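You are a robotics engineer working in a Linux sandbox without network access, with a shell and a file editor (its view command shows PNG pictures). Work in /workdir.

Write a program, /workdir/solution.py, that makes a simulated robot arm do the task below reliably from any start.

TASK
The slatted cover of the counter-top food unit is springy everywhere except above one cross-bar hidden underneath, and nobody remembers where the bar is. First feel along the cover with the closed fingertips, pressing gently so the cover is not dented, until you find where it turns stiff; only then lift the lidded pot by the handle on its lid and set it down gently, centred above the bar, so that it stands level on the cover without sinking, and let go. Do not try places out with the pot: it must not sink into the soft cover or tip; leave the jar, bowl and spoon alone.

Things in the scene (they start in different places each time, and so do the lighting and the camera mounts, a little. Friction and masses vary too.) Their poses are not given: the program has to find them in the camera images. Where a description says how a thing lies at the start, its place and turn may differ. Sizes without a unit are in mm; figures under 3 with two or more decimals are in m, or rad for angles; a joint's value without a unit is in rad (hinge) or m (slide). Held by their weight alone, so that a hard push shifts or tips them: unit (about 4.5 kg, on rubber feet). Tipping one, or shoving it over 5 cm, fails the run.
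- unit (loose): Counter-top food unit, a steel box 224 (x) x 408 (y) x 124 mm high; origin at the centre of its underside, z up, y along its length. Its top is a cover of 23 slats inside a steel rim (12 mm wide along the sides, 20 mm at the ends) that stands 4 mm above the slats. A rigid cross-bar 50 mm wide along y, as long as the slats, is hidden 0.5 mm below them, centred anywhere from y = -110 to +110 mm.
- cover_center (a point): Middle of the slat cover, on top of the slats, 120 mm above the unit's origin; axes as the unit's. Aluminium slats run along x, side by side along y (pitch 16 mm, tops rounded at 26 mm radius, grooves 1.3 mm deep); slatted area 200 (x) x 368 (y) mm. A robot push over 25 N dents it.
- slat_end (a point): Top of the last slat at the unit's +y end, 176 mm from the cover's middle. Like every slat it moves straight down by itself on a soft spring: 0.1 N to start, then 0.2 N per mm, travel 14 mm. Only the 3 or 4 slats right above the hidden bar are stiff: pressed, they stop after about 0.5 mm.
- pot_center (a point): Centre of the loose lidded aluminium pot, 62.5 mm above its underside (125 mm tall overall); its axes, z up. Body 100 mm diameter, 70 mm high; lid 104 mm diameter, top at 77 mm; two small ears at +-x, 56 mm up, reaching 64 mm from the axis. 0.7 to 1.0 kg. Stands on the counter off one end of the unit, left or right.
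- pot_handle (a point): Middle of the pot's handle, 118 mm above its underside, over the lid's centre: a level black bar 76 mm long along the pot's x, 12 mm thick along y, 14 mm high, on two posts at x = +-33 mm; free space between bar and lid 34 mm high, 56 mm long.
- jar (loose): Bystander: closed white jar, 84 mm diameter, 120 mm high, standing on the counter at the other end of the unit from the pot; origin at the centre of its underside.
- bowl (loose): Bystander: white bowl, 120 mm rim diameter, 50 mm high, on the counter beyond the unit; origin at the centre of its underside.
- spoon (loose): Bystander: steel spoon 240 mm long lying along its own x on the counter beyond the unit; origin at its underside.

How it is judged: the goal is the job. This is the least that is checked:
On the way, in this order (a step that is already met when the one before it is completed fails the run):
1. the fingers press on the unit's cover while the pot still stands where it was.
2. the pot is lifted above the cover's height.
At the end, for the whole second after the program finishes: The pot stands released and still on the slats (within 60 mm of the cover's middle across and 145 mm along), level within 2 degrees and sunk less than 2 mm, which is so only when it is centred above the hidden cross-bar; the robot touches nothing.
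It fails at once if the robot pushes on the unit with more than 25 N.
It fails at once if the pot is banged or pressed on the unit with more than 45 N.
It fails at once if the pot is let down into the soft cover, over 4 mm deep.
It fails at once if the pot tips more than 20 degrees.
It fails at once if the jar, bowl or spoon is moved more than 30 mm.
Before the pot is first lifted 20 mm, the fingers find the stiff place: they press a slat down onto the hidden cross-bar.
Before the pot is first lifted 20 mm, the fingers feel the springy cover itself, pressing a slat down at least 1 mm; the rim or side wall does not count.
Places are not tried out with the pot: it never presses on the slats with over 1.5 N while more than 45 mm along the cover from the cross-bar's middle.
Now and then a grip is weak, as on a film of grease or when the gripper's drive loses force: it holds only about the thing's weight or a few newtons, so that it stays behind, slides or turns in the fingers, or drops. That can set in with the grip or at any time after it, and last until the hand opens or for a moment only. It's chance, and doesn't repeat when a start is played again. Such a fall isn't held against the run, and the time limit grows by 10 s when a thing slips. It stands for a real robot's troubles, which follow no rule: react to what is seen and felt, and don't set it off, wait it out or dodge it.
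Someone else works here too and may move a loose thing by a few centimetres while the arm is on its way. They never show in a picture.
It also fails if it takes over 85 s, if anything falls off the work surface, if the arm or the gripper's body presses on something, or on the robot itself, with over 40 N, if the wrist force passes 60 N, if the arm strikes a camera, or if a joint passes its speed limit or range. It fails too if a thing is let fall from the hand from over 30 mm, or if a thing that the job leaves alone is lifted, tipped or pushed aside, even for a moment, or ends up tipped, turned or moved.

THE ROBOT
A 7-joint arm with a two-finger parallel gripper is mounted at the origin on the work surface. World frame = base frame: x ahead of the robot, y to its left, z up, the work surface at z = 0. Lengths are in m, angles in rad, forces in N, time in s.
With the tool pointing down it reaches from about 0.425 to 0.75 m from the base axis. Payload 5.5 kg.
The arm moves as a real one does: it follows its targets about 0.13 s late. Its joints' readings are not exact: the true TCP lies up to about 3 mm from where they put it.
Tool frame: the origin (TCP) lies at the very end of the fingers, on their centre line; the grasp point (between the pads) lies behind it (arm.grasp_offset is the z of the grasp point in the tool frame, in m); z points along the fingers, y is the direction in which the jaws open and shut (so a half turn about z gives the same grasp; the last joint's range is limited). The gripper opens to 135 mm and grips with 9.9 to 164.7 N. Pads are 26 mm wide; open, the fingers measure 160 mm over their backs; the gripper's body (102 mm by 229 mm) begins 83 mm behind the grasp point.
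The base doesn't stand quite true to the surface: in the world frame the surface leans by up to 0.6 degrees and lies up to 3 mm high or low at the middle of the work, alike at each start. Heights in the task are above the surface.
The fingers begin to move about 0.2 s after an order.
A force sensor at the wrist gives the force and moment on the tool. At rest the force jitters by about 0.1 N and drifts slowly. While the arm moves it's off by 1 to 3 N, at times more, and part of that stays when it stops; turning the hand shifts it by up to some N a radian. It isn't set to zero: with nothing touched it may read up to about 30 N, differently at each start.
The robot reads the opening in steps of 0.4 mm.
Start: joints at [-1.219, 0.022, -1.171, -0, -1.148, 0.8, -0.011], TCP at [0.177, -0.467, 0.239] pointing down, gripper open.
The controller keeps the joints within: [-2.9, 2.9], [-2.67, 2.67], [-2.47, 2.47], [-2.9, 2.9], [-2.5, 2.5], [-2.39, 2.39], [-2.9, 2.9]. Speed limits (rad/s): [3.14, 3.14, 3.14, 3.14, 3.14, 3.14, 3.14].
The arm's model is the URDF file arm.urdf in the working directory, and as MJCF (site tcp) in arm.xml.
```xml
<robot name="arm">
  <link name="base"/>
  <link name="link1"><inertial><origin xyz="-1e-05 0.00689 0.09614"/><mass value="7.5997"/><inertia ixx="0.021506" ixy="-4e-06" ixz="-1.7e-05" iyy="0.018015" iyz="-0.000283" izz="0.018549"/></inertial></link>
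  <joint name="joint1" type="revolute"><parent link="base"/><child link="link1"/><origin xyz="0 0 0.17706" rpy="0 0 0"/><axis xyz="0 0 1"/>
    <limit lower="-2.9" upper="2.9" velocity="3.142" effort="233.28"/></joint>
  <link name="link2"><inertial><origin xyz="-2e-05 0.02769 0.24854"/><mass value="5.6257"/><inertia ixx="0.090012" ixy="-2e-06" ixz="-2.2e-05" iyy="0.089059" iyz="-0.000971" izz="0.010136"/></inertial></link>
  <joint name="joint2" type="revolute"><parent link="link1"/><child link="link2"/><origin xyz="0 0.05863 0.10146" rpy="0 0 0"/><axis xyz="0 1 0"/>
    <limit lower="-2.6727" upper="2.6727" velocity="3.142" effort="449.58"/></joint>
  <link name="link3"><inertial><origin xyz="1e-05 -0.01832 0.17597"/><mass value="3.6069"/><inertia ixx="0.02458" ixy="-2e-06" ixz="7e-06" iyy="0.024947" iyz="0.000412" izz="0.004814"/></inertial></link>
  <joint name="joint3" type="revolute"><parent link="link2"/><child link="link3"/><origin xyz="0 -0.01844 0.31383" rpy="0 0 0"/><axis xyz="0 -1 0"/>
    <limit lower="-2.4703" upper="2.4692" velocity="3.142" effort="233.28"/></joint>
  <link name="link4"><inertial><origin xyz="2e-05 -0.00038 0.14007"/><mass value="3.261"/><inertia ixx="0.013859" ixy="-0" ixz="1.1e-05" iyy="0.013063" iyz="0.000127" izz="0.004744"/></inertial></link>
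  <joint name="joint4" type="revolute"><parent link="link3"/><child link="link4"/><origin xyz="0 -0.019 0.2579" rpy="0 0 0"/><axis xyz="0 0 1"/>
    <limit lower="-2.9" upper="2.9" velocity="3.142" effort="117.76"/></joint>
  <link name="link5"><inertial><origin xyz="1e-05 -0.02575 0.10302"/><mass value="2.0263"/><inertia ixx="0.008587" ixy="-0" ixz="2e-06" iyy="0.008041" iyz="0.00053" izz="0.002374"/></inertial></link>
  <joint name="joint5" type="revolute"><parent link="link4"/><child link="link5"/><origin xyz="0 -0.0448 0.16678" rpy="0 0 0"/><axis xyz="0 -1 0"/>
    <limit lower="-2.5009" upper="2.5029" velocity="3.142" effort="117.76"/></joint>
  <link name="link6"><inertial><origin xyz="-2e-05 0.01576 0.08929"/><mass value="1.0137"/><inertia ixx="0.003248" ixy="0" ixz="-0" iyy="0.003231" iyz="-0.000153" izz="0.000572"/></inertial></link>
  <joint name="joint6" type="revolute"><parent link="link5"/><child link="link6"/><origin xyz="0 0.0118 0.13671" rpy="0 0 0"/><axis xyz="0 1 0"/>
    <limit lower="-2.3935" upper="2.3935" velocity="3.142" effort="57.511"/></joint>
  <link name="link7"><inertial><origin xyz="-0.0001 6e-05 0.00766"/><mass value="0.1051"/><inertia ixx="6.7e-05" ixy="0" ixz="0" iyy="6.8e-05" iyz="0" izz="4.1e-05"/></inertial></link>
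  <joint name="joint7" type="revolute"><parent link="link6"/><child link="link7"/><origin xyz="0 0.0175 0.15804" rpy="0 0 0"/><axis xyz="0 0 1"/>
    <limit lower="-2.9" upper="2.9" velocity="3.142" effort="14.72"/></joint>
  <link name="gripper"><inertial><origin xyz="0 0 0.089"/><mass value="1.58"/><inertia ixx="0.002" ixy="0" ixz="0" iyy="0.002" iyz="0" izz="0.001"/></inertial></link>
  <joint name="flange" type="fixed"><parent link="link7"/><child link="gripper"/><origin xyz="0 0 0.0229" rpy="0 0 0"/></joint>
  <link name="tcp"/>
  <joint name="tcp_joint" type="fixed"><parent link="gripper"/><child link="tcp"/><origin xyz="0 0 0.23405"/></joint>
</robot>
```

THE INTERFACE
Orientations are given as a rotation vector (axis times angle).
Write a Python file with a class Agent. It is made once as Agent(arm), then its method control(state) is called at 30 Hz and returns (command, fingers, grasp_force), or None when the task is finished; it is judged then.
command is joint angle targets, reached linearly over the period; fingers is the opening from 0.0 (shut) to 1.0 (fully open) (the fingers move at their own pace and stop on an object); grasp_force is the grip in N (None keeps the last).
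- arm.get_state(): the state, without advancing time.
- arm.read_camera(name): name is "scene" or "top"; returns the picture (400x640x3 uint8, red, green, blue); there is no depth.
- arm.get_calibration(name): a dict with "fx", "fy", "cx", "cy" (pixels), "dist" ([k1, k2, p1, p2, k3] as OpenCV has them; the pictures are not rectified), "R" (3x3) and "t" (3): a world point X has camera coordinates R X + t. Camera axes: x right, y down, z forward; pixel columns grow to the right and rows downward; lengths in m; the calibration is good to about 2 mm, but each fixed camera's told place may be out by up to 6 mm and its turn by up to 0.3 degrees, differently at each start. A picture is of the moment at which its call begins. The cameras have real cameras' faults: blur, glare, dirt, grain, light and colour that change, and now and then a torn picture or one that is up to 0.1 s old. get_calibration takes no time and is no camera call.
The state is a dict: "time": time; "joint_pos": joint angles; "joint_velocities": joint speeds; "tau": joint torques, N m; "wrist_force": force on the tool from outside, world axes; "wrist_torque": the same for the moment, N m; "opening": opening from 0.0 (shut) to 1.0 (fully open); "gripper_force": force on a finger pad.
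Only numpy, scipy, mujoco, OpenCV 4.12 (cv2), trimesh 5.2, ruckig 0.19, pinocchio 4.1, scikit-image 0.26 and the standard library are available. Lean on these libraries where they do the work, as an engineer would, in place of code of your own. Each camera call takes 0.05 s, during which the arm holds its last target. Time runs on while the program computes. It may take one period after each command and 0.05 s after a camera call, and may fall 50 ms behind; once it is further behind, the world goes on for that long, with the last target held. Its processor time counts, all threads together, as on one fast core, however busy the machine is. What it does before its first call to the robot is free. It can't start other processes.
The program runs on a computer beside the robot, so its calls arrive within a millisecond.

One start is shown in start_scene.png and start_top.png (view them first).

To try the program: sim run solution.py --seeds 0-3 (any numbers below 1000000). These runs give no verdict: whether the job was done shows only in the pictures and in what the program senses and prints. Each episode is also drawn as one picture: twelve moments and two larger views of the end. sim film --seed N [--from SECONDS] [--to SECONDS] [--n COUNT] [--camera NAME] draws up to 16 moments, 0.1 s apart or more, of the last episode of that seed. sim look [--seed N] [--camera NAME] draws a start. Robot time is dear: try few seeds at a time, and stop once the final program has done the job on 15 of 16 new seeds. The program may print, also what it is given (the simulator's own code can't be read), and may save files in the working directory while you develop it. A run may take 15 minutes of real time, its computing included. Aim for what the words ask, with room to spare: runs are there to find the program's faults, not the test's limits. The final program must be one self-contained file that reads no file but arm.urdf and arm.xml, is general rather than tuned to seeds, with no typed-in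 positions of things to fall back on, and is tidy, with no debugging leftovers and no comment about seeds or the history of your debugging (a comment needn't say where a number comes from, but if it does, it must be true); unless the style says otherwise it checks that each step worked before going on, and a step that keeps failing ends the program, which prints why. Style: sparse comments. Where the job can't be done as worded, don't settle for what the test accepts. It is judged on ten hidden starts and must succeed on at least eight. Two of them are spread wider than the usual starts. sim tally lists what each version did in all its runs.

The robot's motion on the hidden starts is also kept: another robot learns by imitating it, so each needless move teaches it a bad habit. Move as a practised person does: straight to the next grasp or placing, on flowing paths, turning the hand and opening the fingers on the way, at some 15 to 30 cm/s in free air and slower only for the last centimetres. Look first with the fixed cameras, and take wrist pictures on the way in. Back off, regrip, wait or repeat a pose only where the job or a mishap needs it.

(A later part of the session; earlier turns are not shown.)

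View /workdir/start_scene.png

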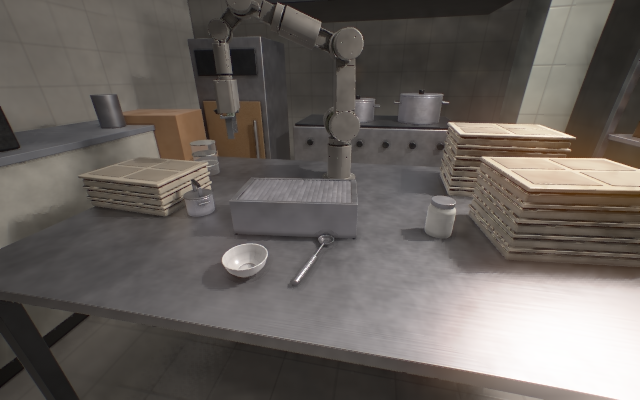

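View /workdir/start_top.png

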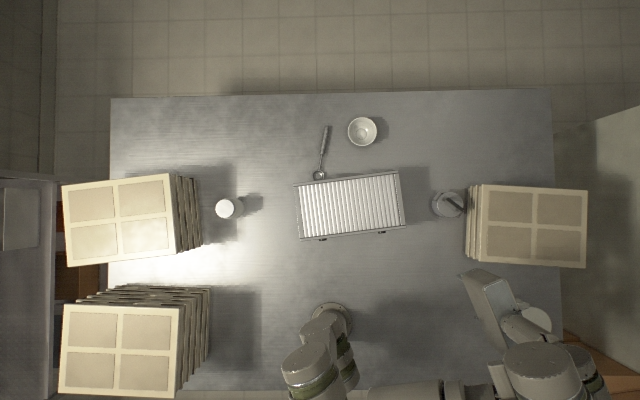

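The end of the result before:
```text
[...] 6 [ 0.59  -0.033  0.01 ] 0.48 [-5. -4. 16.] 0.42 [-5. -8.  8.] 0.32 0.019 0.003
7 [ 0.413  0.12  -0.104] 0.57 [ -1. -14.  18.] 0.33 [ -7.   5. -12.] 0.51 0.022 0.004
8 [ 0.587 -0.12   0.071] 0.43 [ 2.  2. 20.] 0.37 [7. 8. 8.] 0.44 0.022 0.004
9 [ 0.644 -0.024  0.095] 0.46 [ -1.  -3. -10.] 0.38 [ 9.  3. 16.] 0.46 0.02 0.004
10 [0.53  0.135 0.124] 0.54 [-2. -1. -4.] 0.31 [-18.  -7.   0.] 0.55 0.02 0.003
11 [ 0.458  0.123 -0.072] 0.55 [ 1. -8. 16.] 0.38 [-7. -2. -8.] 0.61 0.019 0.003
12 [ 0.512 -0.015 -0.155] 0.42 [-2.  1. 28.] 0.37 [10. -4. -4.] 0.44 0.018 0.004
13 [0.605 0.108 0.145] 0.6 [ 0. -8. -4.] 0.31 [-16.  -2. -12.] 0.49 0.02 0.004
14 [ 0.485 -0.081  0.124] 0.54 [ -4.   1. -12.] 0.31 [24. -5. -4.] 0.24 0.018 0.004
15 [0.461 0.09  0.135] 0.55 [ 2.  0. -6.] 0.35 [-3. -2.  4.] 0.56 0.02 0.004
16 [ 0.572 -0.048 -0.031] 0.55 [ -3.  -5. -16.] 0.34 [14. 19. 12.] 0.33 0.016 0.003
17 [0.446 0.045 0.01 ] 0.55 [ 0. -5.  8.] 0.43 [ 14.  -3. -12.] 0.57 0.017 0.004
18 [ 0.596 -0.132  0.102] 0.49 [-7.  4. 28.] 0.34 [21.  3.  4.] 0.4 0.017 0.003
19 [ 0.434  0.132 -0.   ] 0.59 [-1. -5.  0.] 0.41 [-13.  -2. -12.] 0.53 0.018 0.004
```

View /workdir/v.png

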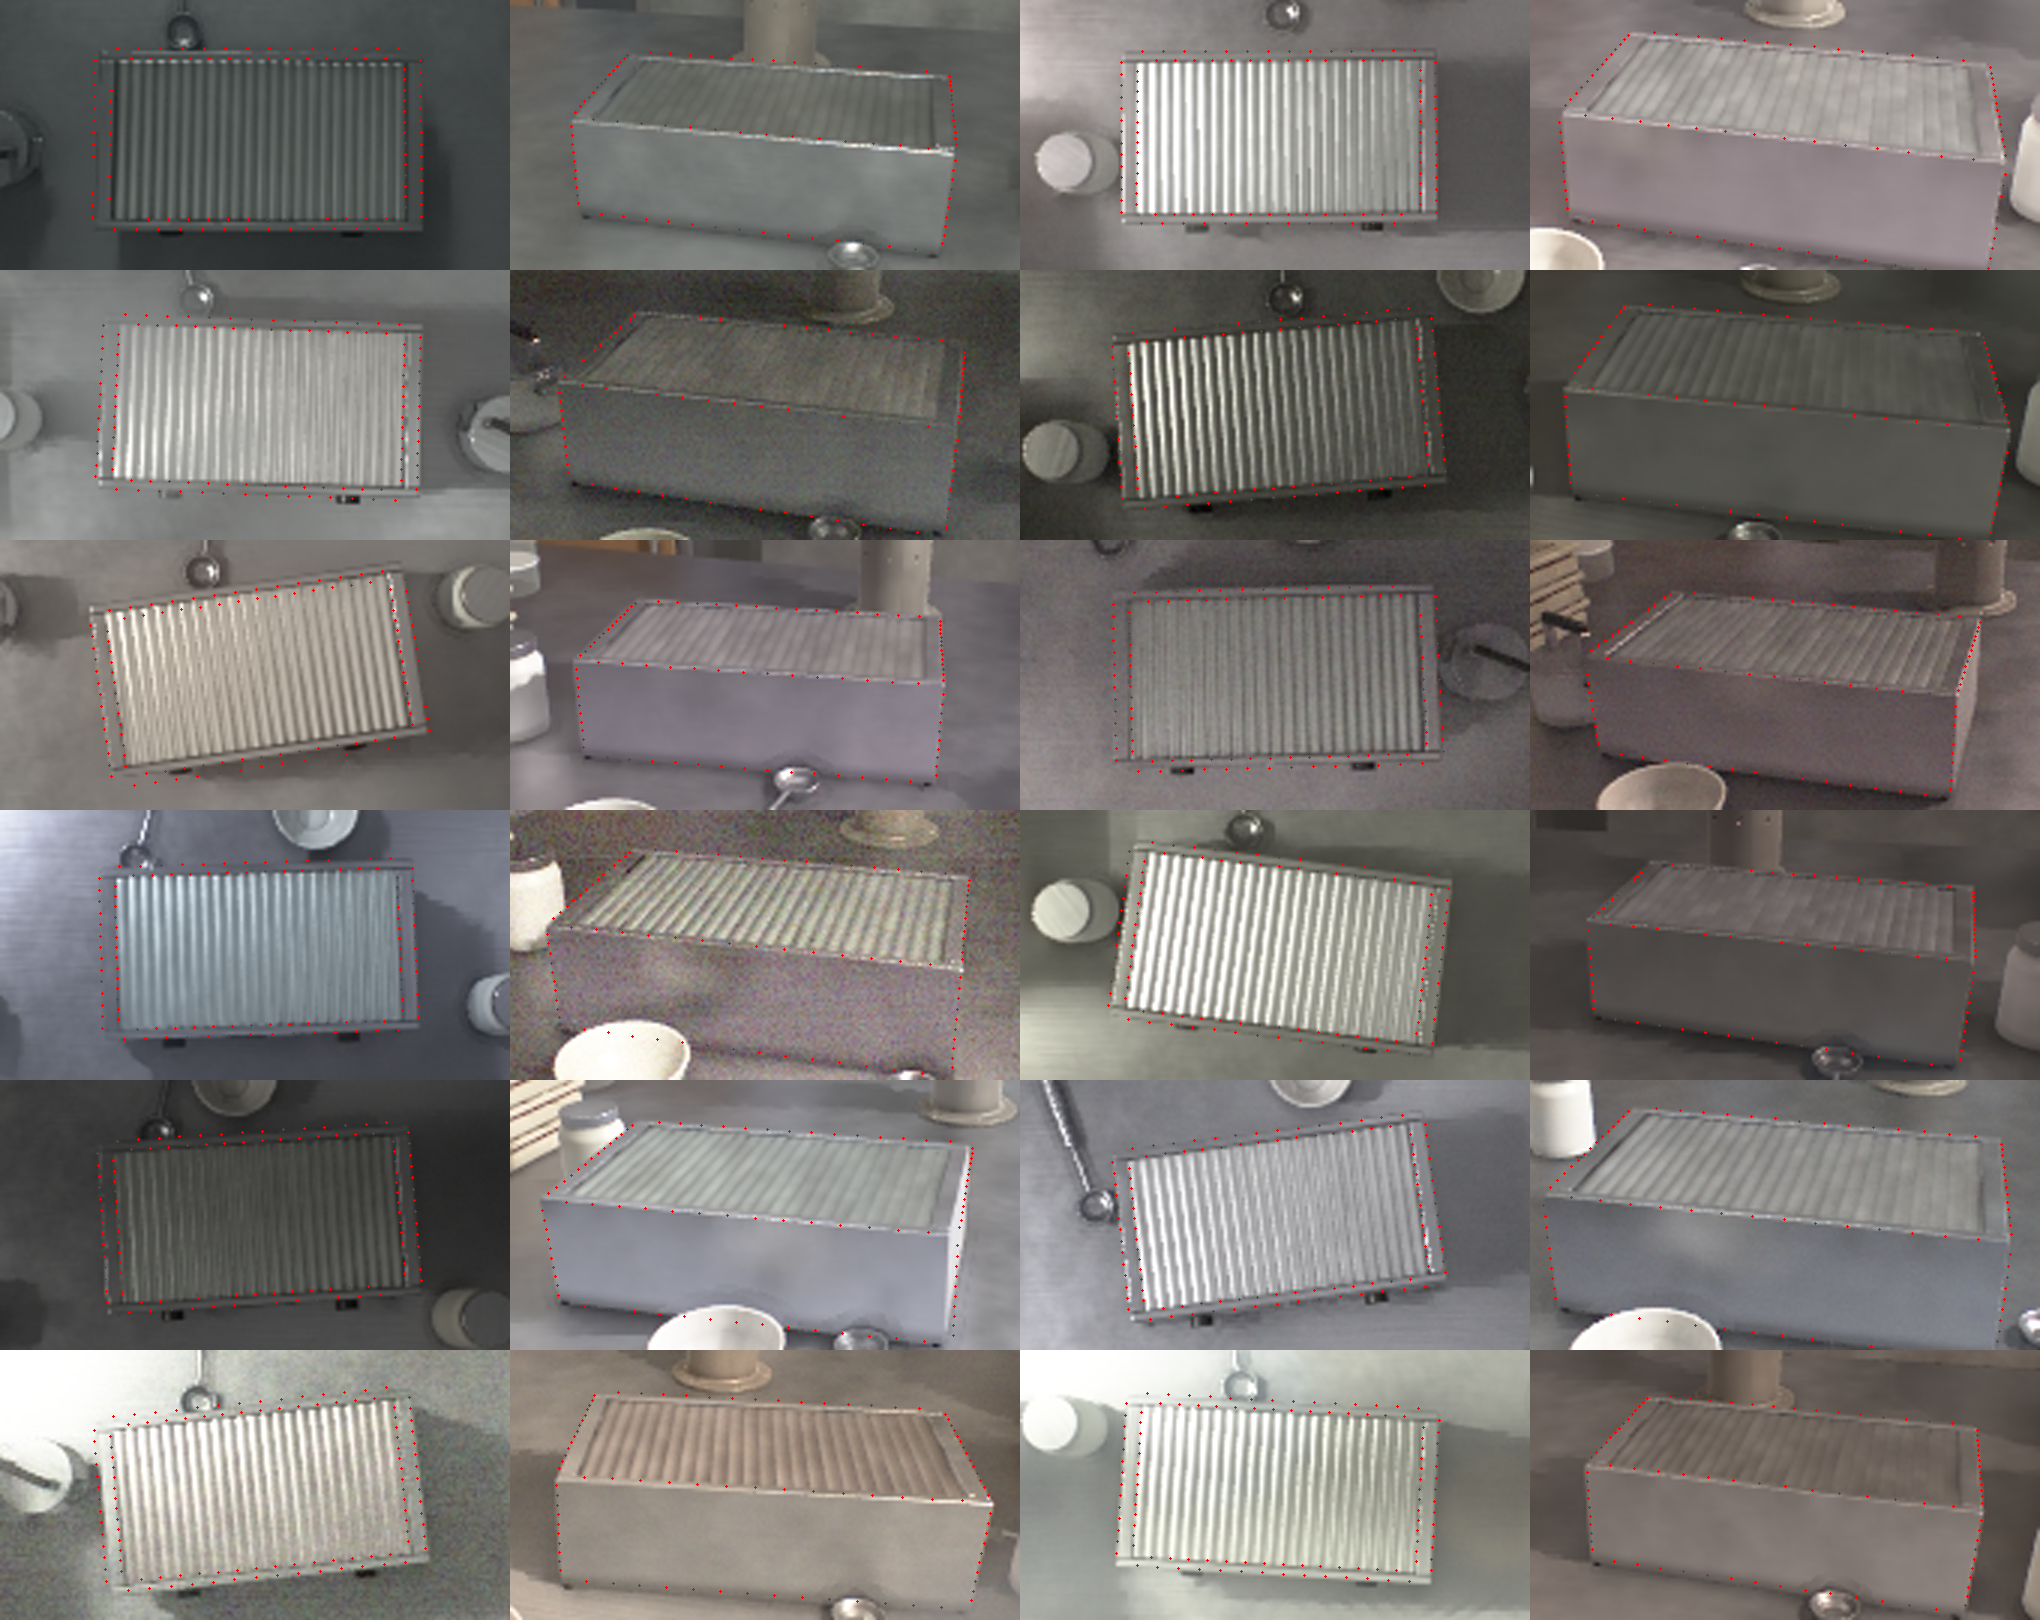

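```bash
cd /workdir; cat > kin.py <<'E'
import mujoco
from ruckig import InputParameter, OutputParameter, Ruckig
from scipy.spatial.transform import Rotation
DT=1/30
class Kin:
    def __init__(s):
        s.m=mujoco.MjModel.from_xml_path('arm.xml'); s.d=mujoco.MjData(s.m)
    def fk(s,q):
        s.d.qpos[:]=q; mujoco.mj_kinematics(s.m,s.d); return s.d.site_xpos[0].copy(),s.d.site_xmat[0].reshape(3,3).copy()
    def jac(s):
        J=np.zeros((6,7)); mujoco.mj_comPos(s.m,s.d); mujoco.mj_jacSite(s.m,s.d,J[:3],J[3:],0); return J
    def ik(s,q,p,R,n=4):
        q=q.copy(); free=[0,1,2,4,5,6]
        for _ in range(n):
            p0,R0=s.fk(q); e=np.r_[p-p0,Rotation.from_matrix(R@R0.T).as_rotvec()]
            J=s.jac()[:,free]; q[free]+=J.T@np.linalg.solve(J@J.T+1e-6*np.eye(6),e)
        return q
def down(yaw): 
    c,s=np.cos(yaw),np.sin(yaw); return np.array([[c,s,0],[s,-c,0],[0,0,-1.]])
E
cat > t2.py <<'E'
import numpy as np
exec(open('kin.py').read())
k=Kin(); q=np.array([-1.219, 0.022, -1.171, -0, -1.148, 0.8, -0.011]); p,R=k.fk(q); print(p,R.round(3))
yaw=np.arctan2(R[1,0],R[0,0]);print(yaw)
np.set_printoptions(precision=2,suppress=True)
for P in[(.5,0,.12),(.42,0,.12),(.38,0,.12),(.34,0,.12),(.42,0,.28),(.38,0,.28),(.38,.3,.3),(.65,0,.12),(.7,.2,.28),(.6,.5,.28),(.56,-.46,.1)]:
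    qq=q.copy()
    for a in np.linspace(0,1,60): qq=k.ik(qq,p+(np.array(P)-p)*a,down(yaw+(np.sign(yaw)*np.pi-yaw)*a))
    print(P,qq,np.linalg.norm(k.fk(qq)[0]-P).round(4),np.linalg.svd(k.jac()[:,[0,1,2,4,5,6]])[1][-1].round(3))
E
python t2.py
```

```text
[ 0.17763637 -0.46742379  0.23874852] [[-0.355  0.935  0.   ]
 [ 0.935  0.355 -0.001]
 [-0.001 -0.    -1.   ]]
1.9335926555214482
(0.5, 0, 0.12) [-0.01  0.01 -1.43  0.   -1.11  0.59 -0.01] 0.0 0.0
(0.42, 0, 0.12) [-0.01 -0.22 -1.62  0.   -1.21  0.52 -0.01] 0.0 0.0
(0.38, 0, 0.12) [-0.01 -0.33 -1.71  0.   -1.27  0.49 -0.01] 0.0 0.0
(0.34, 0, 0.12) [-0.02 -0.45 -1.79  0.   -1.33  0.47 -0.02] 0.0 0.0
(0.42, 0, 0.28) [-0.01 -0.17 -1.24  0.   -1.26  0.81 -0.01] 0.0 0.0
(0.38, 0, 0.28) [-0.01 -0.27 -1.32  0.   -1.32  0.78 -0.01] 0.0 0.0
(0.38, 0.3, 0.3) [ 0.66  0.02 -1.05  0.   -1.17  0.91  0.66] 0.0 0.0
(0.65, 0, 0.12) [-0.01  0.43 -0.98  0.   -0.92  0.81 -0.01] 0.0 0.0
(0.7, 0.2, 0.28) [ 0.27  0.8  -0.25  0.   -0.64  1.46  0.27] 0.0 0.0
(0.6, 0.5, 0.28) [ 0.69  0.49 -1.06  0.    0.6   2.19  0.69] 0.1109 0.0
(0.56, -0.46, 0.1) [-0.7   0.67 -0.73  0.   -0.79  0.95 -0.7 ] 0.0 0.0
```

```bash
cd /workdir; python - <<'E'
s=open('kin.py').read()
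a=s.index('    def ik'); b=s.index('def down')
s=s[:a]+'''    def ik(s,q,p,R,n=3):
        q=q.copy()
        for _ in range(n):
            p0,R0=s.fk(q); e=np.r_[p-p0,Rotation.from_matrix(R@R0.T).as_rotvec()]
            J=s.jac(); q+=J.T@np.linalg.solve(J@J.T+1e-5*np.eye(6),e)
        return q
'''+s[b:]
open('kin.py','w').write(s)
E
sed -i 's/\[:,\[0,1,2,4,5,6\]\]//; s/(.56,-.46,.1)/(.56,-.46,.1),(.56,.46,.27),(.6,.48,.26),(.6,.48,.1)/' t2.py; python t2.py
cat > exp_body.py <<'E'
import pickle,time
class Agent:
    def __init__(s,arm):
        s.arm=arm; s.k=Kin(); s.st=arm.get_state(); s.q=s.st['joint_pos'].copy()
        p,R=s.k.fk(s.q); s.x=np.r_[p,np.arctan2(R[1,0],R[0,0])]
        s.otg=Ruckig(4,DT); s.i=InputParameter(4); s.o=OutputParameter(4); s.i.current_position=list(s.x)
        s.fing=1.; s.grip=40.; s.log=[]; s.tag=''; s.g=s.run(); s.pics=[]
    def control(s,st):
        s.st=st
        try: next(s.g)
        except StopIteration:
            pickle.dump((s.log,s.pics),open('log_%d.pkl'%time.time_ns(),'wb')); return None
        s.q=s.k.ik(s.q,s.x[:3],down(s.x[3]))
        s.log.append(dict(st,cmd=s.x.copy(),qc=s.q.copy(),p=s.k.fk(st['joint_pos'])[0],tag=s.tag))
        return s.q,s.fing,s.grip
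    def move(s,x,v=.25,a=.8,stop=None):
        s.i.current_position=list(s.x); s.i.current_velocity=[0]*4; s.i.current_acceleration=[0]*4
        s.i.target_position=list(x); s.i.max_velocity=[v,v,v,1.5]; s.i.max_acceleration=[a,a,a,4]; s.i.max_jerk=[5,5,5,20]
        while True:
            r=s.otg.update(s.i,s.o); s.o.pass_to_input(s.i); s.x=np.array(s.o.new_position); yield
            if int(r.value)==1: return False
            if stop and stop(): return True
    def wait(s,t):
        for _ in range(round(t/DT)): yield
    def run(s):
        v=View(s.arm.read_camera('top'),s.arm.get_calibration('top'))
        u,_=coarse(v); u,_=climb(lambda c:v.edge_score(UT,c),u,[(.012,.003,.02,.01),(.002,.001,.008,.004)]); print(u)
        P=lambda y,z,dy=0:np.r_[u[:2]+rot2(u[2])@[0,y],z,np.pi+u[2]+dy]
        s.fing=0
        yield from s.move(P(-.1,.2)); yield from s.move(P(-.1,.135)); yield from s.wait(.6)
        s.pics.append([s.arm.read_camera(n) for n in('top','scene')])
        for j,y in enumerate(np.arange(-.11,.12,.02)):
            s.tag='hop%d'%j
            yield from s.move(P(y,.127)); yield from s.wait(.4)
            f0=s.st['wrist_force'][2]
            s.tag='down%d'%j
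            hit=yield from s.move(P(y,.112),v=.006,stop=lambda:s.st['wrist_force'][2]-f0>6)
            s.tag='hold%d'%j
            yield from s.wait(.4)
            print(j,round(y,3),hit,s.x[2].round(4),(s.st['wrist_force'][2]-f0).round(2))
            s.tag='up%d'%j
            yield from s.move(P(y,.127),v=.05)
E
(cat vis.py; sed -n '/^UT=/,/^if __name/p' t1.py | head -n -1; cat kin.py exp_body.py) > exp.py; sim run exp.py --seeds 2
```

```text
[ 0.17763637 -0.46742379  0.23874852] [[-0.355  0.935  0.   ]
 [ 0.935  0.355 -0.001]
 [-0.001 -0.    -1.   ]]
1.9335926555214482
(0.5, 0, 0.12) [-0.01  0.01 -1.43  0.   -1.11  0.59 -0.01] 0.0 0.206
(0.42, 0, 0.12) [-0.01 -0.22 -1.62  0.   -1.21  0.52 -0.01] 0.0 0.217
(0.38, 0, 0.12) [-0.01 -0.33 -1.71  0.   -1.27  0.49 -0.01] 0.0 0.22
(0.34, 0, 0.12) [-0.02 -0.45 -1.79  0.   -1.33  0.47 -0.02] 0.0 0.21
(0.42, 0, 0.28) [-0.01 -0.17 -1.24  0.   -1.26  0.81 -0.01] 0.0 0.199
(0.38, 0, 0.28) [-0.01 -0.27 -1.32  0.   -1.32  0.78 -0.01] 0.0 0.205
(0.38, 0.3, 0.3) [ 0.66  0.02 -1.05  0.   -1.17  0.91  0.66] 0.0 0.18
(0.65, 0, 0.12) [-0.01  0.43 -0.98  0.   -0.92  0.81 -0.01] 0.0 0.165
(0.7, 0.2, 0.28) [ 0.27  0.8  -0.25  0.   -0.64  1.46  0.27] 0.0 0.073
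(0.6, 0.5, 0.28) [ 0.69  1.1   0.04  0.   -0.05  2.03  0.69] 0.0101 0.006
(0.56, -0.46, 0.1) [-0.7   0.67 -0.73  0.   -0.79  0.95 -0.7 ] 0.0 0.135
(0.56, 0.46, 0.27) [ 0.68  0.77 -0.3   0.   -0.68  1.4   0.68] 0.0 0.081
(0.6, 0.48, 0.26) [ 0.67  1.   -0.05  0.   -0.41  1.69  0.67] 0.0 0.037
(0.6, 0.48, 0.1) [ 0.67  0.83 -0.53  0.   -0.69  1.09  0.67] 0.0 0.107
seed 2: ran (52.75 s)
  peaks (forces smoothed over 0.04 s; joint_speed as a share of its limit): {'wrist_N': 14.58, 'joint_speed': 0.23}
  printed:
    [0.552      0.086      0.08478785]
    0 -0.11 True 0.112 7.87
    1 -0.09 True 0.1158 12.18
    2 -0.07 True 0.1174 13.98
    3 -0.05 True 0.118 13.74
    4 -0.03 True 0.1184 12.33
    5 -0.01 True 0.119 12.97
    6 0.01 False 0.112 6.82
    7 0.03 False 0.112 5.52
    8 0.05 False 0.112 6.3
    9 0.07 False 0.112 5.84
    10 0.09 False 0.112 5.66
    11 0.11 False 0.112 5.56
seed 2 drawn, picture: /workdir/pics/film_21_2.png
1 run
```

```bash
cd /workdir; python -c "import matplotlib" ; cat > plot.py <<'E'
import pickle,glob,cv2,numpy as np,sys
def load(i=-1):
    L,pics=pickle.load(open(sorted(glob.glob('log_*.pkl'))[i],'rb'))[:2]
    return {k:np.array([l[k] for l in L]) for k in L[0]},pics
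def plot(t,panels,name='v.png',W=1800,H=260):
    out=[]
    for lab,ys in panels:
        im=np.full((H,W,3),255,np.uint8); ys=np.array(ys,float).reshape(len(t),-1); lo,hi=np.nanmin(ys),np.nanmax(ys)+1e-9
        X=lambda v:60+(v-t[0])/(t[-1]-t[0])*(W-70); Y=lambda v:H-15-(v-lo)/(hi-lo)*(H-35)
        def ticks(a,b,n):
            s=10**np.floor(np.log10((b-a)/n)); s*=[m for m in(1,2,5,10) if (b-a)/s/m<=n][0]; return np.arange(np.ceil(a/s)*s,b,s)
        for v in ticks(lo,hi,8): cv2.line(im,(60,int(Y(v))),(W,int(Y(v))),(220,)*3); cv2.putText(im,'%.4g'%v,(0,int(Y(v))),0,.4,0)
        for v in ticks(t[0],t[-1],25): cv2.line(im,(int(X(v)),0),(int(X(v)),H),(220,)*3); cv2.putText(im,'%.4g'%v,(int(X(v)),H-2),0,.4,0)
        for y,c in zip(ys.T,[(0,0,220),(0,150,0),(220,0,0),(0,150,200),(150,0,150),(150,150,0),(0,0,0)]): cv2.polylines(im,[np.int32(np.c_[X(t),Y(y)]*8)],False,c,1,cv2.LINE_AA,3)
        cv2.putText(im,lab,(70,14),0,.5,0); out.append(im)
    cv2.imwrite(name,np.vstack(out))
E
python - <<'E'
from plot import *
L,pics=load(); t=L['time']; m=(t>3)&(t<36)
plot(t[m],[('z cmd, meas',np.minimum(np.c_[L['cmd'][m,2],L['p'][m,2]]*1e3,135)),('F',L['wrist_force'][m]-L['wrist_force'][m][30]),('T',L['wrist_torque'][m]-L['wrist_torque'][m][30]),('tau',(L['tau'][m]-L['tau'][m][30])[:,4:]),('open',L['opening'][m]*135),('gf',L['gripper_force'][m])])
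cv2.imwrite('v2.png',cv2.resize(pics[0][1][60:260,200:440,::-1],None,fx=5,fy=5,interpolation=cv2.INTER_CUBIC))
E
```

View /workdir/v.png

View /workdir/pics/film_21_2.png

View /workdir/v2.png

```text
Traceback (most recent call last):
  File "<string>", line 1, in <module>
    import matplotlib
ModuleNotFoundError: No module named 'matplotlib'
```

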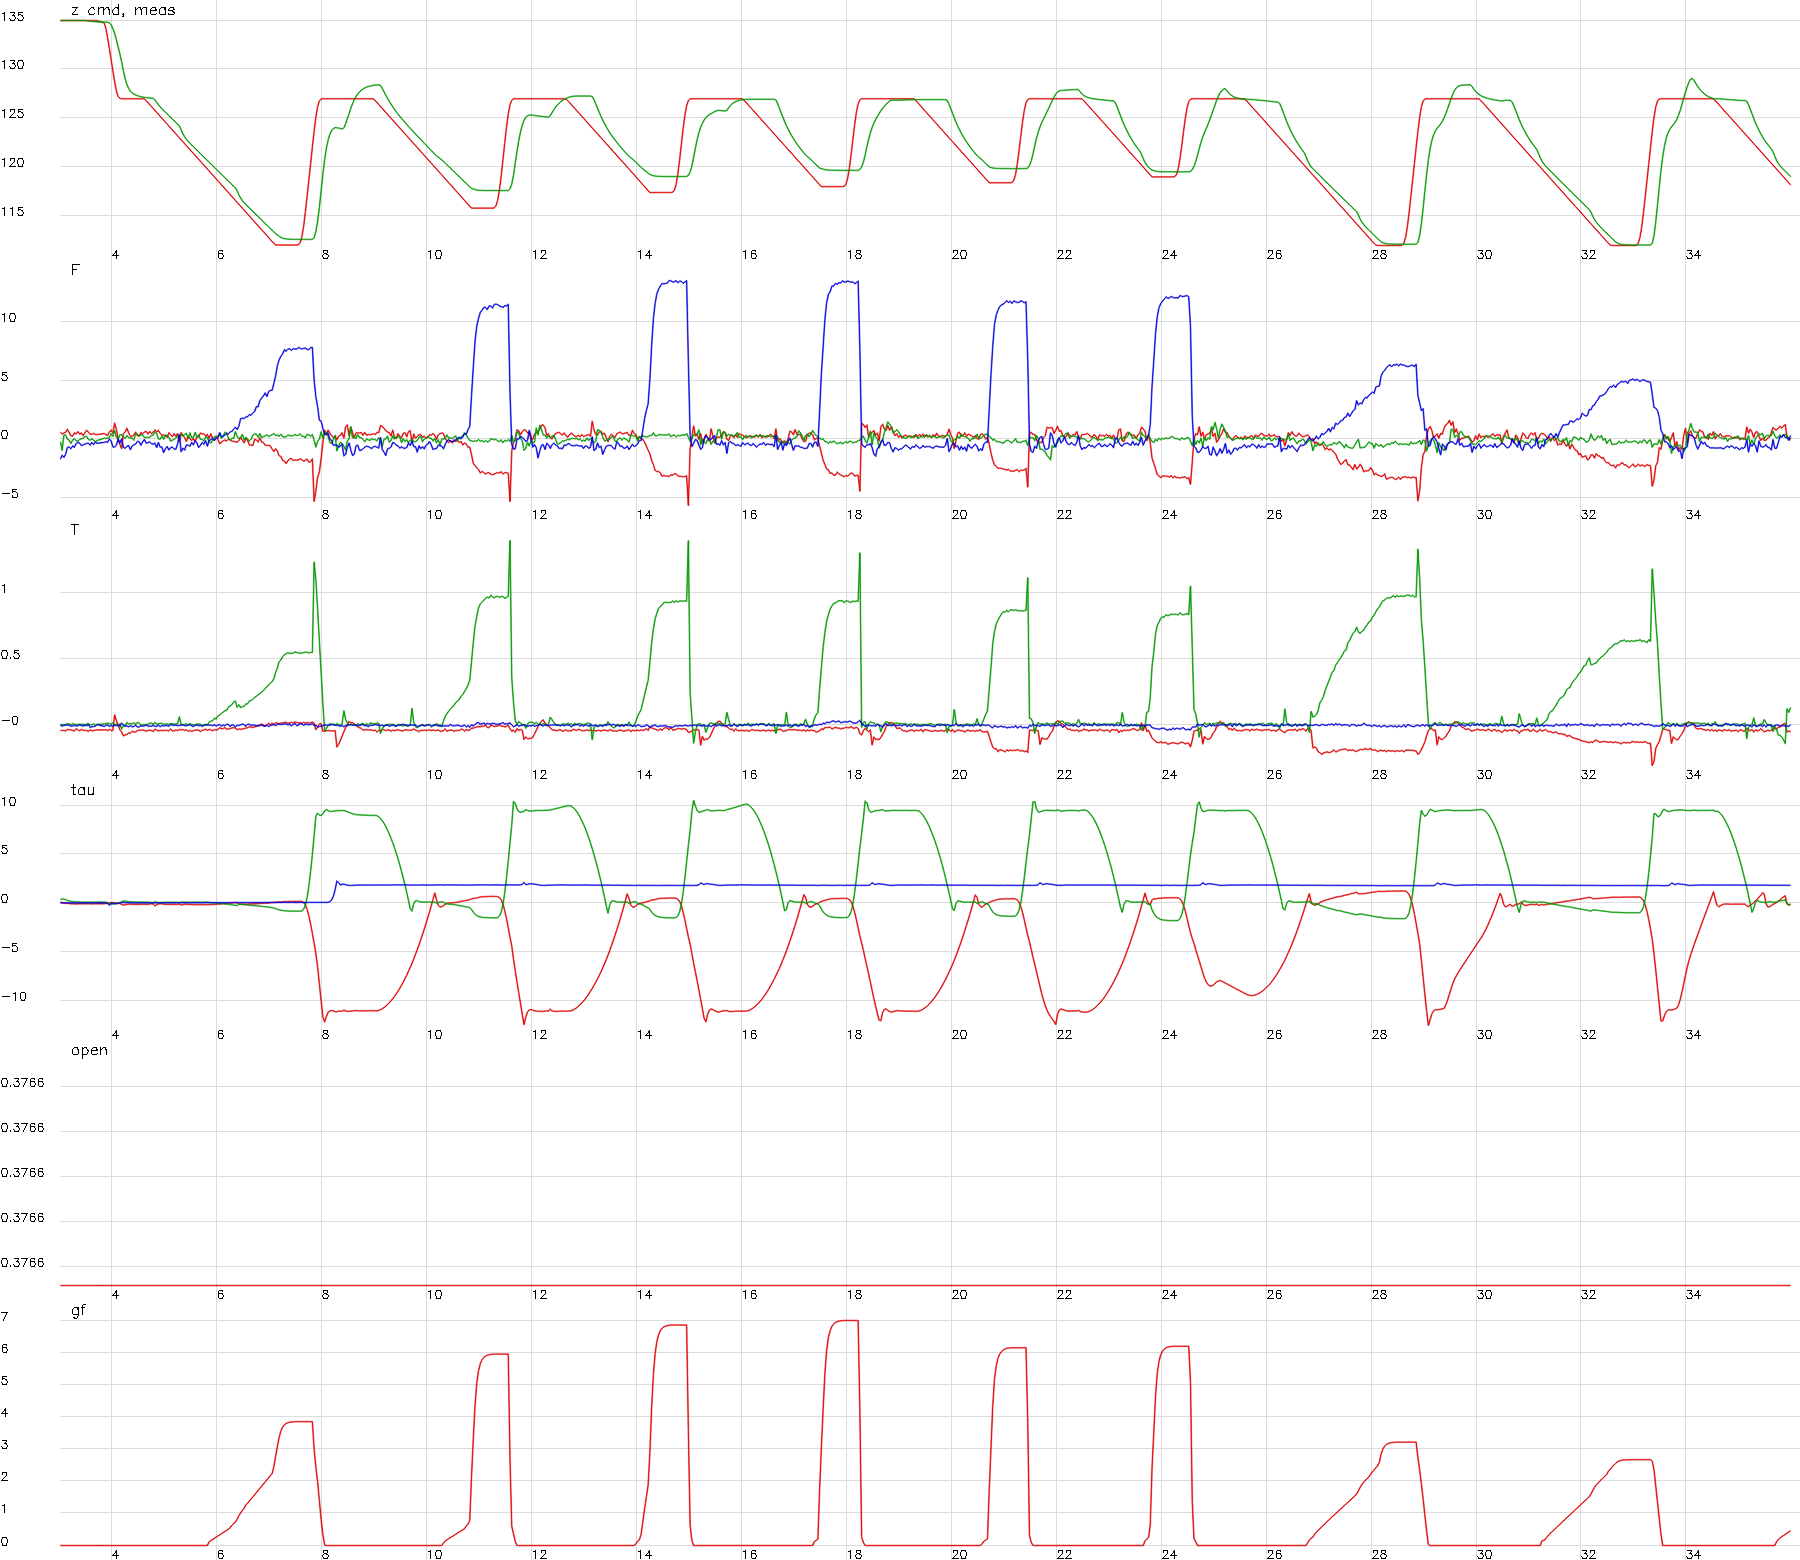

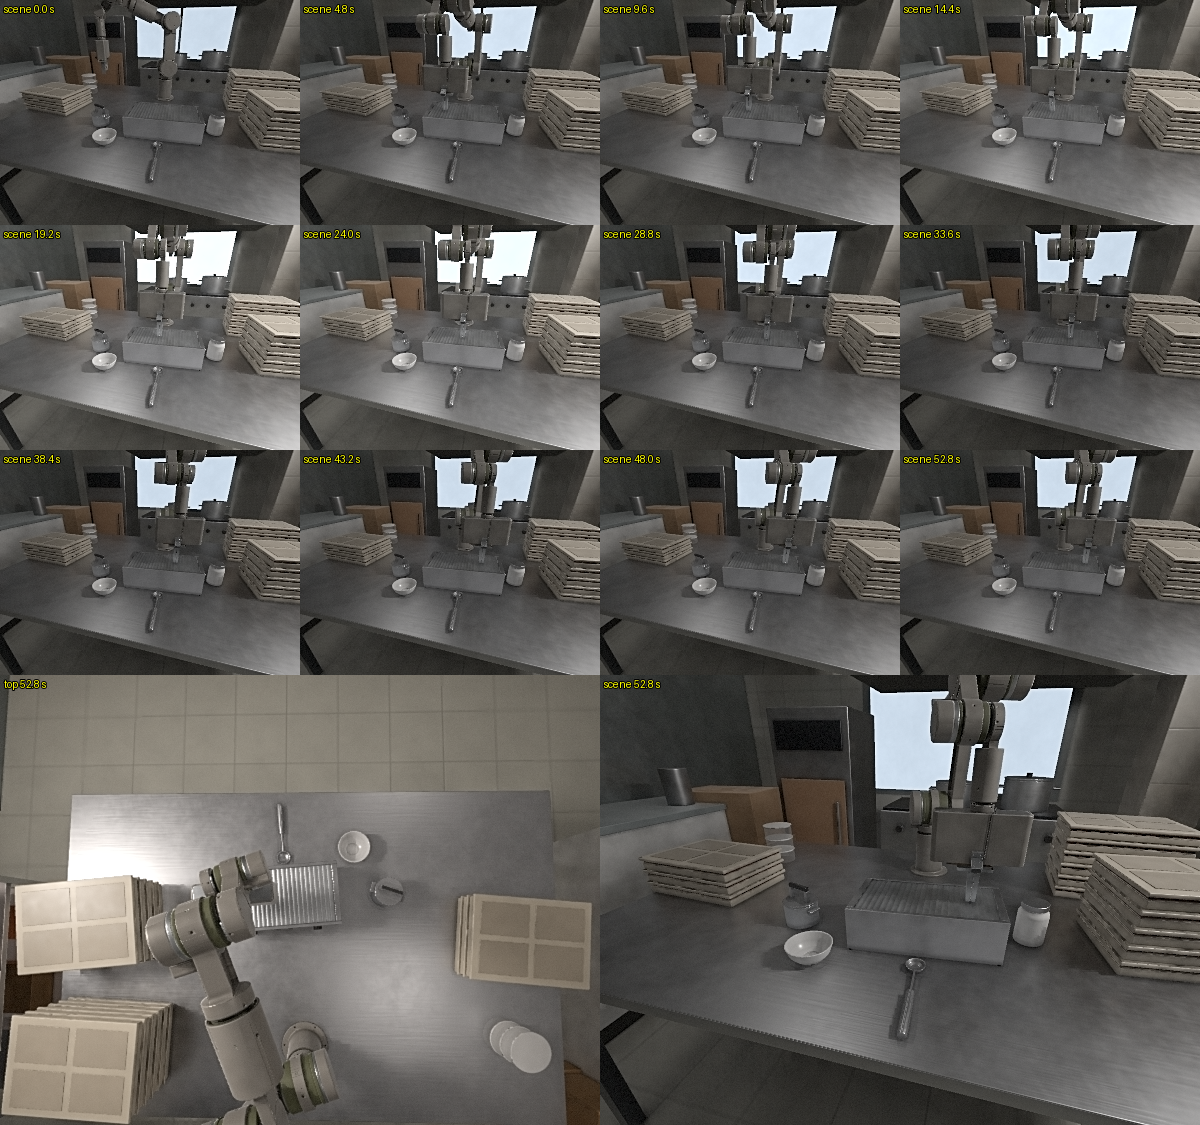

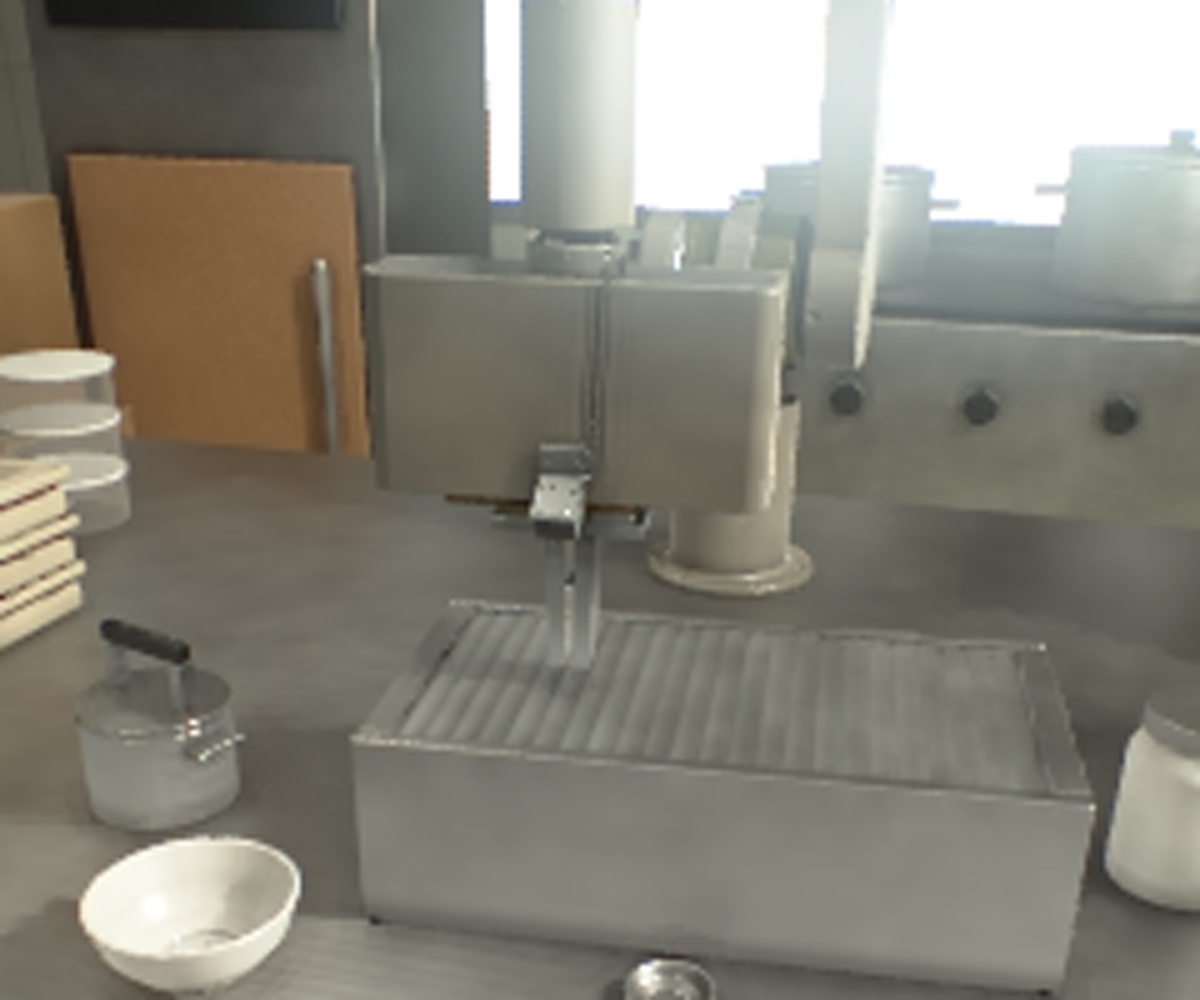

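```bash
cd /workdir; python - <<'E'
from plot import *
exec(open('kin.py').read()); k=Kin()
np.set_printoptions(precision=2,suppress=True,linewidth=200)
L,pics=load(); t=L['time']
zs=np.arange(122,111.9,-.5); print(zs)
for j in range(12):
    m=(L['tag']=='down%d'%j)|(L['tag']=='hold%d'%j)
    z=L['p'][m,2]*1e3; g=L['gripper_force'][m]*2
    print(j,np.interp(-zs,-z,g,right=np.nan))
for j in range(12):
    m=(L['tag']=='hold%d'%j); h=np.where(L['tag']=='down%d'%j)[0]
    F=L['wrist_force'][m][-6:].mean(0)-L['wrist_force'][h[:10]].mean(0); T=L['wrist_torque'][m][-6:].mean(0)-L['wrist_torque'][h[:10]].mean(0)
    R=k.fk(L['joint_pos'][m][-1])[1]
    print(j,(L['p'][m][-1]-L['cmd'][m][-1,:3])*1e3,L['p'][m][-1,2]*1e3,F,T*1e3,2*L['gripper_force'][m][-1],R[:2,2]*1e3)
m=(t>0)&(t<20)
plot(t[m],[('err',np.clip((L['p'][4:]-L['cmd'][:-4,:3])[m[4:]|(np.arange(len(t)-4)<m.sum())]*1e3,-5,5)),('z',np.minimum(np.c_[L['cmd'][m,2],L['p'][m,2]]*1e3,135)),('qerr',np.clip((L['joint_pos'][4:]-L['qc'][:-4])[:m.sum()]*1e3,-10,10)),('F',L['wrist_force'][m]-L['wrist_force'][0])])
print(np.diff(t)[:10])
E
```

View /workdir/v.png

```text
[122.  121.5 121.  120.5 120.  119.5 119.  118.5 118.  117.5 117.  116.5 116.  115.5 115.  114.5 114.  113.5 113.  112.5 112. ]
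0 [0.   0.   0.   0.24 0.44 0.64 0.84 1.05 1.39 1.68 1.95 2.24 2.65 3.02 3.4  3.77 4.15 4.62 6.5   nan  nan]
1 [0.   0.   0.   0.22 0.45 0.65 0.85 1.05 1.55  nan  nan  nan  nan  nan  nan  nan  nan  nan  nan  nan  nan]
2 [0.   0.   0.   0.11 0.66 3.23  nan  nan  nan  nan  nan  nan  nan  nan  nan  nan  nan  nan  nan  nan  nan]
3 [0.   0.   0.   0.15 1.83  nan  nan  nan  nan  nan  nan  nan  nan  nan  nan  nan  nan  nan  nan  nan  nan]
4 [0.   0.   0.   0.29 4.88  nan  nan  nan  nan  nan  nan  nan  nan  nan  nan  nan  nan  nan  nan  nan  nan]
5 [0.   0.   0.   0.28 0.5   nan  nan  nan  nan  nan  nan  nan  nan  nan  nan  nan  nan  nan  nan  nan  nan]
6 [0.   0.   0.04 0.24 0.47 0.83 1.13 1.43 1.72 2.01 2.3  2.59 2.87 3.17 3.47 3.74 4.03 4.34 4.75 5.25  nan]
7 [0.   0.   0.   0.3  0.5  0.82 1.11 1.4  1.69 1.98 2.26 2.55 2.84 3.15 3.42 3.71 3.99 4.28 4.68 5.04  nan]
8 [0.   0.   0.06 0.32 0.53 0.73 0.92 1.23 1.51 1.79 2.08 2.39 2.8  3.23 3.56 3.93 4.3  4.68 5.06 5.43  nan]
9 [0.   0.   0.03 0.32 0.53 0.73 0.93 1.25 1.56 1.85 2.14 2.54 2.91 3.28 3.66 4.02 4.39 4.76 5.14 5.51  nan]
10 [0.   0.   0.06 0.29 0.6  0.88 1.17 1.45 1.74 2.03 2.31 2.6  2.89 3.18 3.48 3.76 4.04 4.44 4.8  5.15  nan]
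11 [0.   0.   0.07 0.28 0.58 0.88 1.17 1.46 1.75 2.04 2.33 2.61 2.9  3.19 3.5  3.77 4.05 4.33 4.73 5.09  nan]
0 [0.01 0.02 0.58] 112.61919332952478 [-2.37  0.08  8.07] [ 59.1  535.81   8.7 ] 7.722464315593243 [0.38 0.05]
1 [0.1  0.04 1.81] 117.61670206144115 [-3.65 -0.05 12.02] [ 31.2  966.79  12.43] 11.930188704282045 [1.52 0.05]
2 [-0.08  0.05  1.64] 119.04881571540754 [-3.45  0.36 13.92] [ 11.91 915.73  -8.47] 13.749706987291574 [0.81 0.09]
3 [-0.2   0.03  1.67] 119.67762570320345 [-3.27 -0.52 13.78] [ 17.11 927.16  24.74] 14.024799093604088 [0.56 0.1 ]
4 [-0.26  0.02  1.45] 119.85726371649741 [-2.89 -0.45 12.32] [-151.67  851.08  -12.29] 12.325524687767029 [0.33 0.1 ]
5 [-0.89 -0.7   0.52] 119.52804768198993 [-3.5   0.15 12.73] [-98.19 821.8  -31.62] 12.423183666542172 [-2.15 -1.38]
6 [-0.15  0.14  0.13] 112.12906862105714 [-3.59 -0.41  6.92] [-160.11  967.21  -10.7 ] 6.44628468900919 [-0.33  0.25]
7 [-0.11  0.15  0.05] 112.04592694972598 [-2.56 -0.27  5.57] [-93.   629.51   9.69] 5.3518258687108755 [-0.24  0.26]
8 [-0.13  0.14  0.06] 112.05683061058333 [-2.23  0.12  6.19] [-36.47 638.03  -2.7 ] 5.7541136629879475 [-0.33  0.24]
9 [-0.    0.07  0.07] 112.07361080032588 [-0.91 -1.07  5.91] [-260.53  254.68   -0.94] 5.821318197995424 [-0.07  0.11]
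10 [-0.06  0.07  0.05] 112.05400410553698 [-1.7  -0.26  5.47] [-47.12 468.34  -8.14] 5.46736610122025 [-0.14  0.12]
11 [-0.07  0.07  0.05] 112.04546360703435 [-1.86 -0.22  5.56] [-82.35 489.67   5.33] 5.4069276340305805 [-0.17  0.1 ]
[0.08 0.03 0.03 0.03 0.03 0.03 0.03 0.03 0.03 0.03]
```

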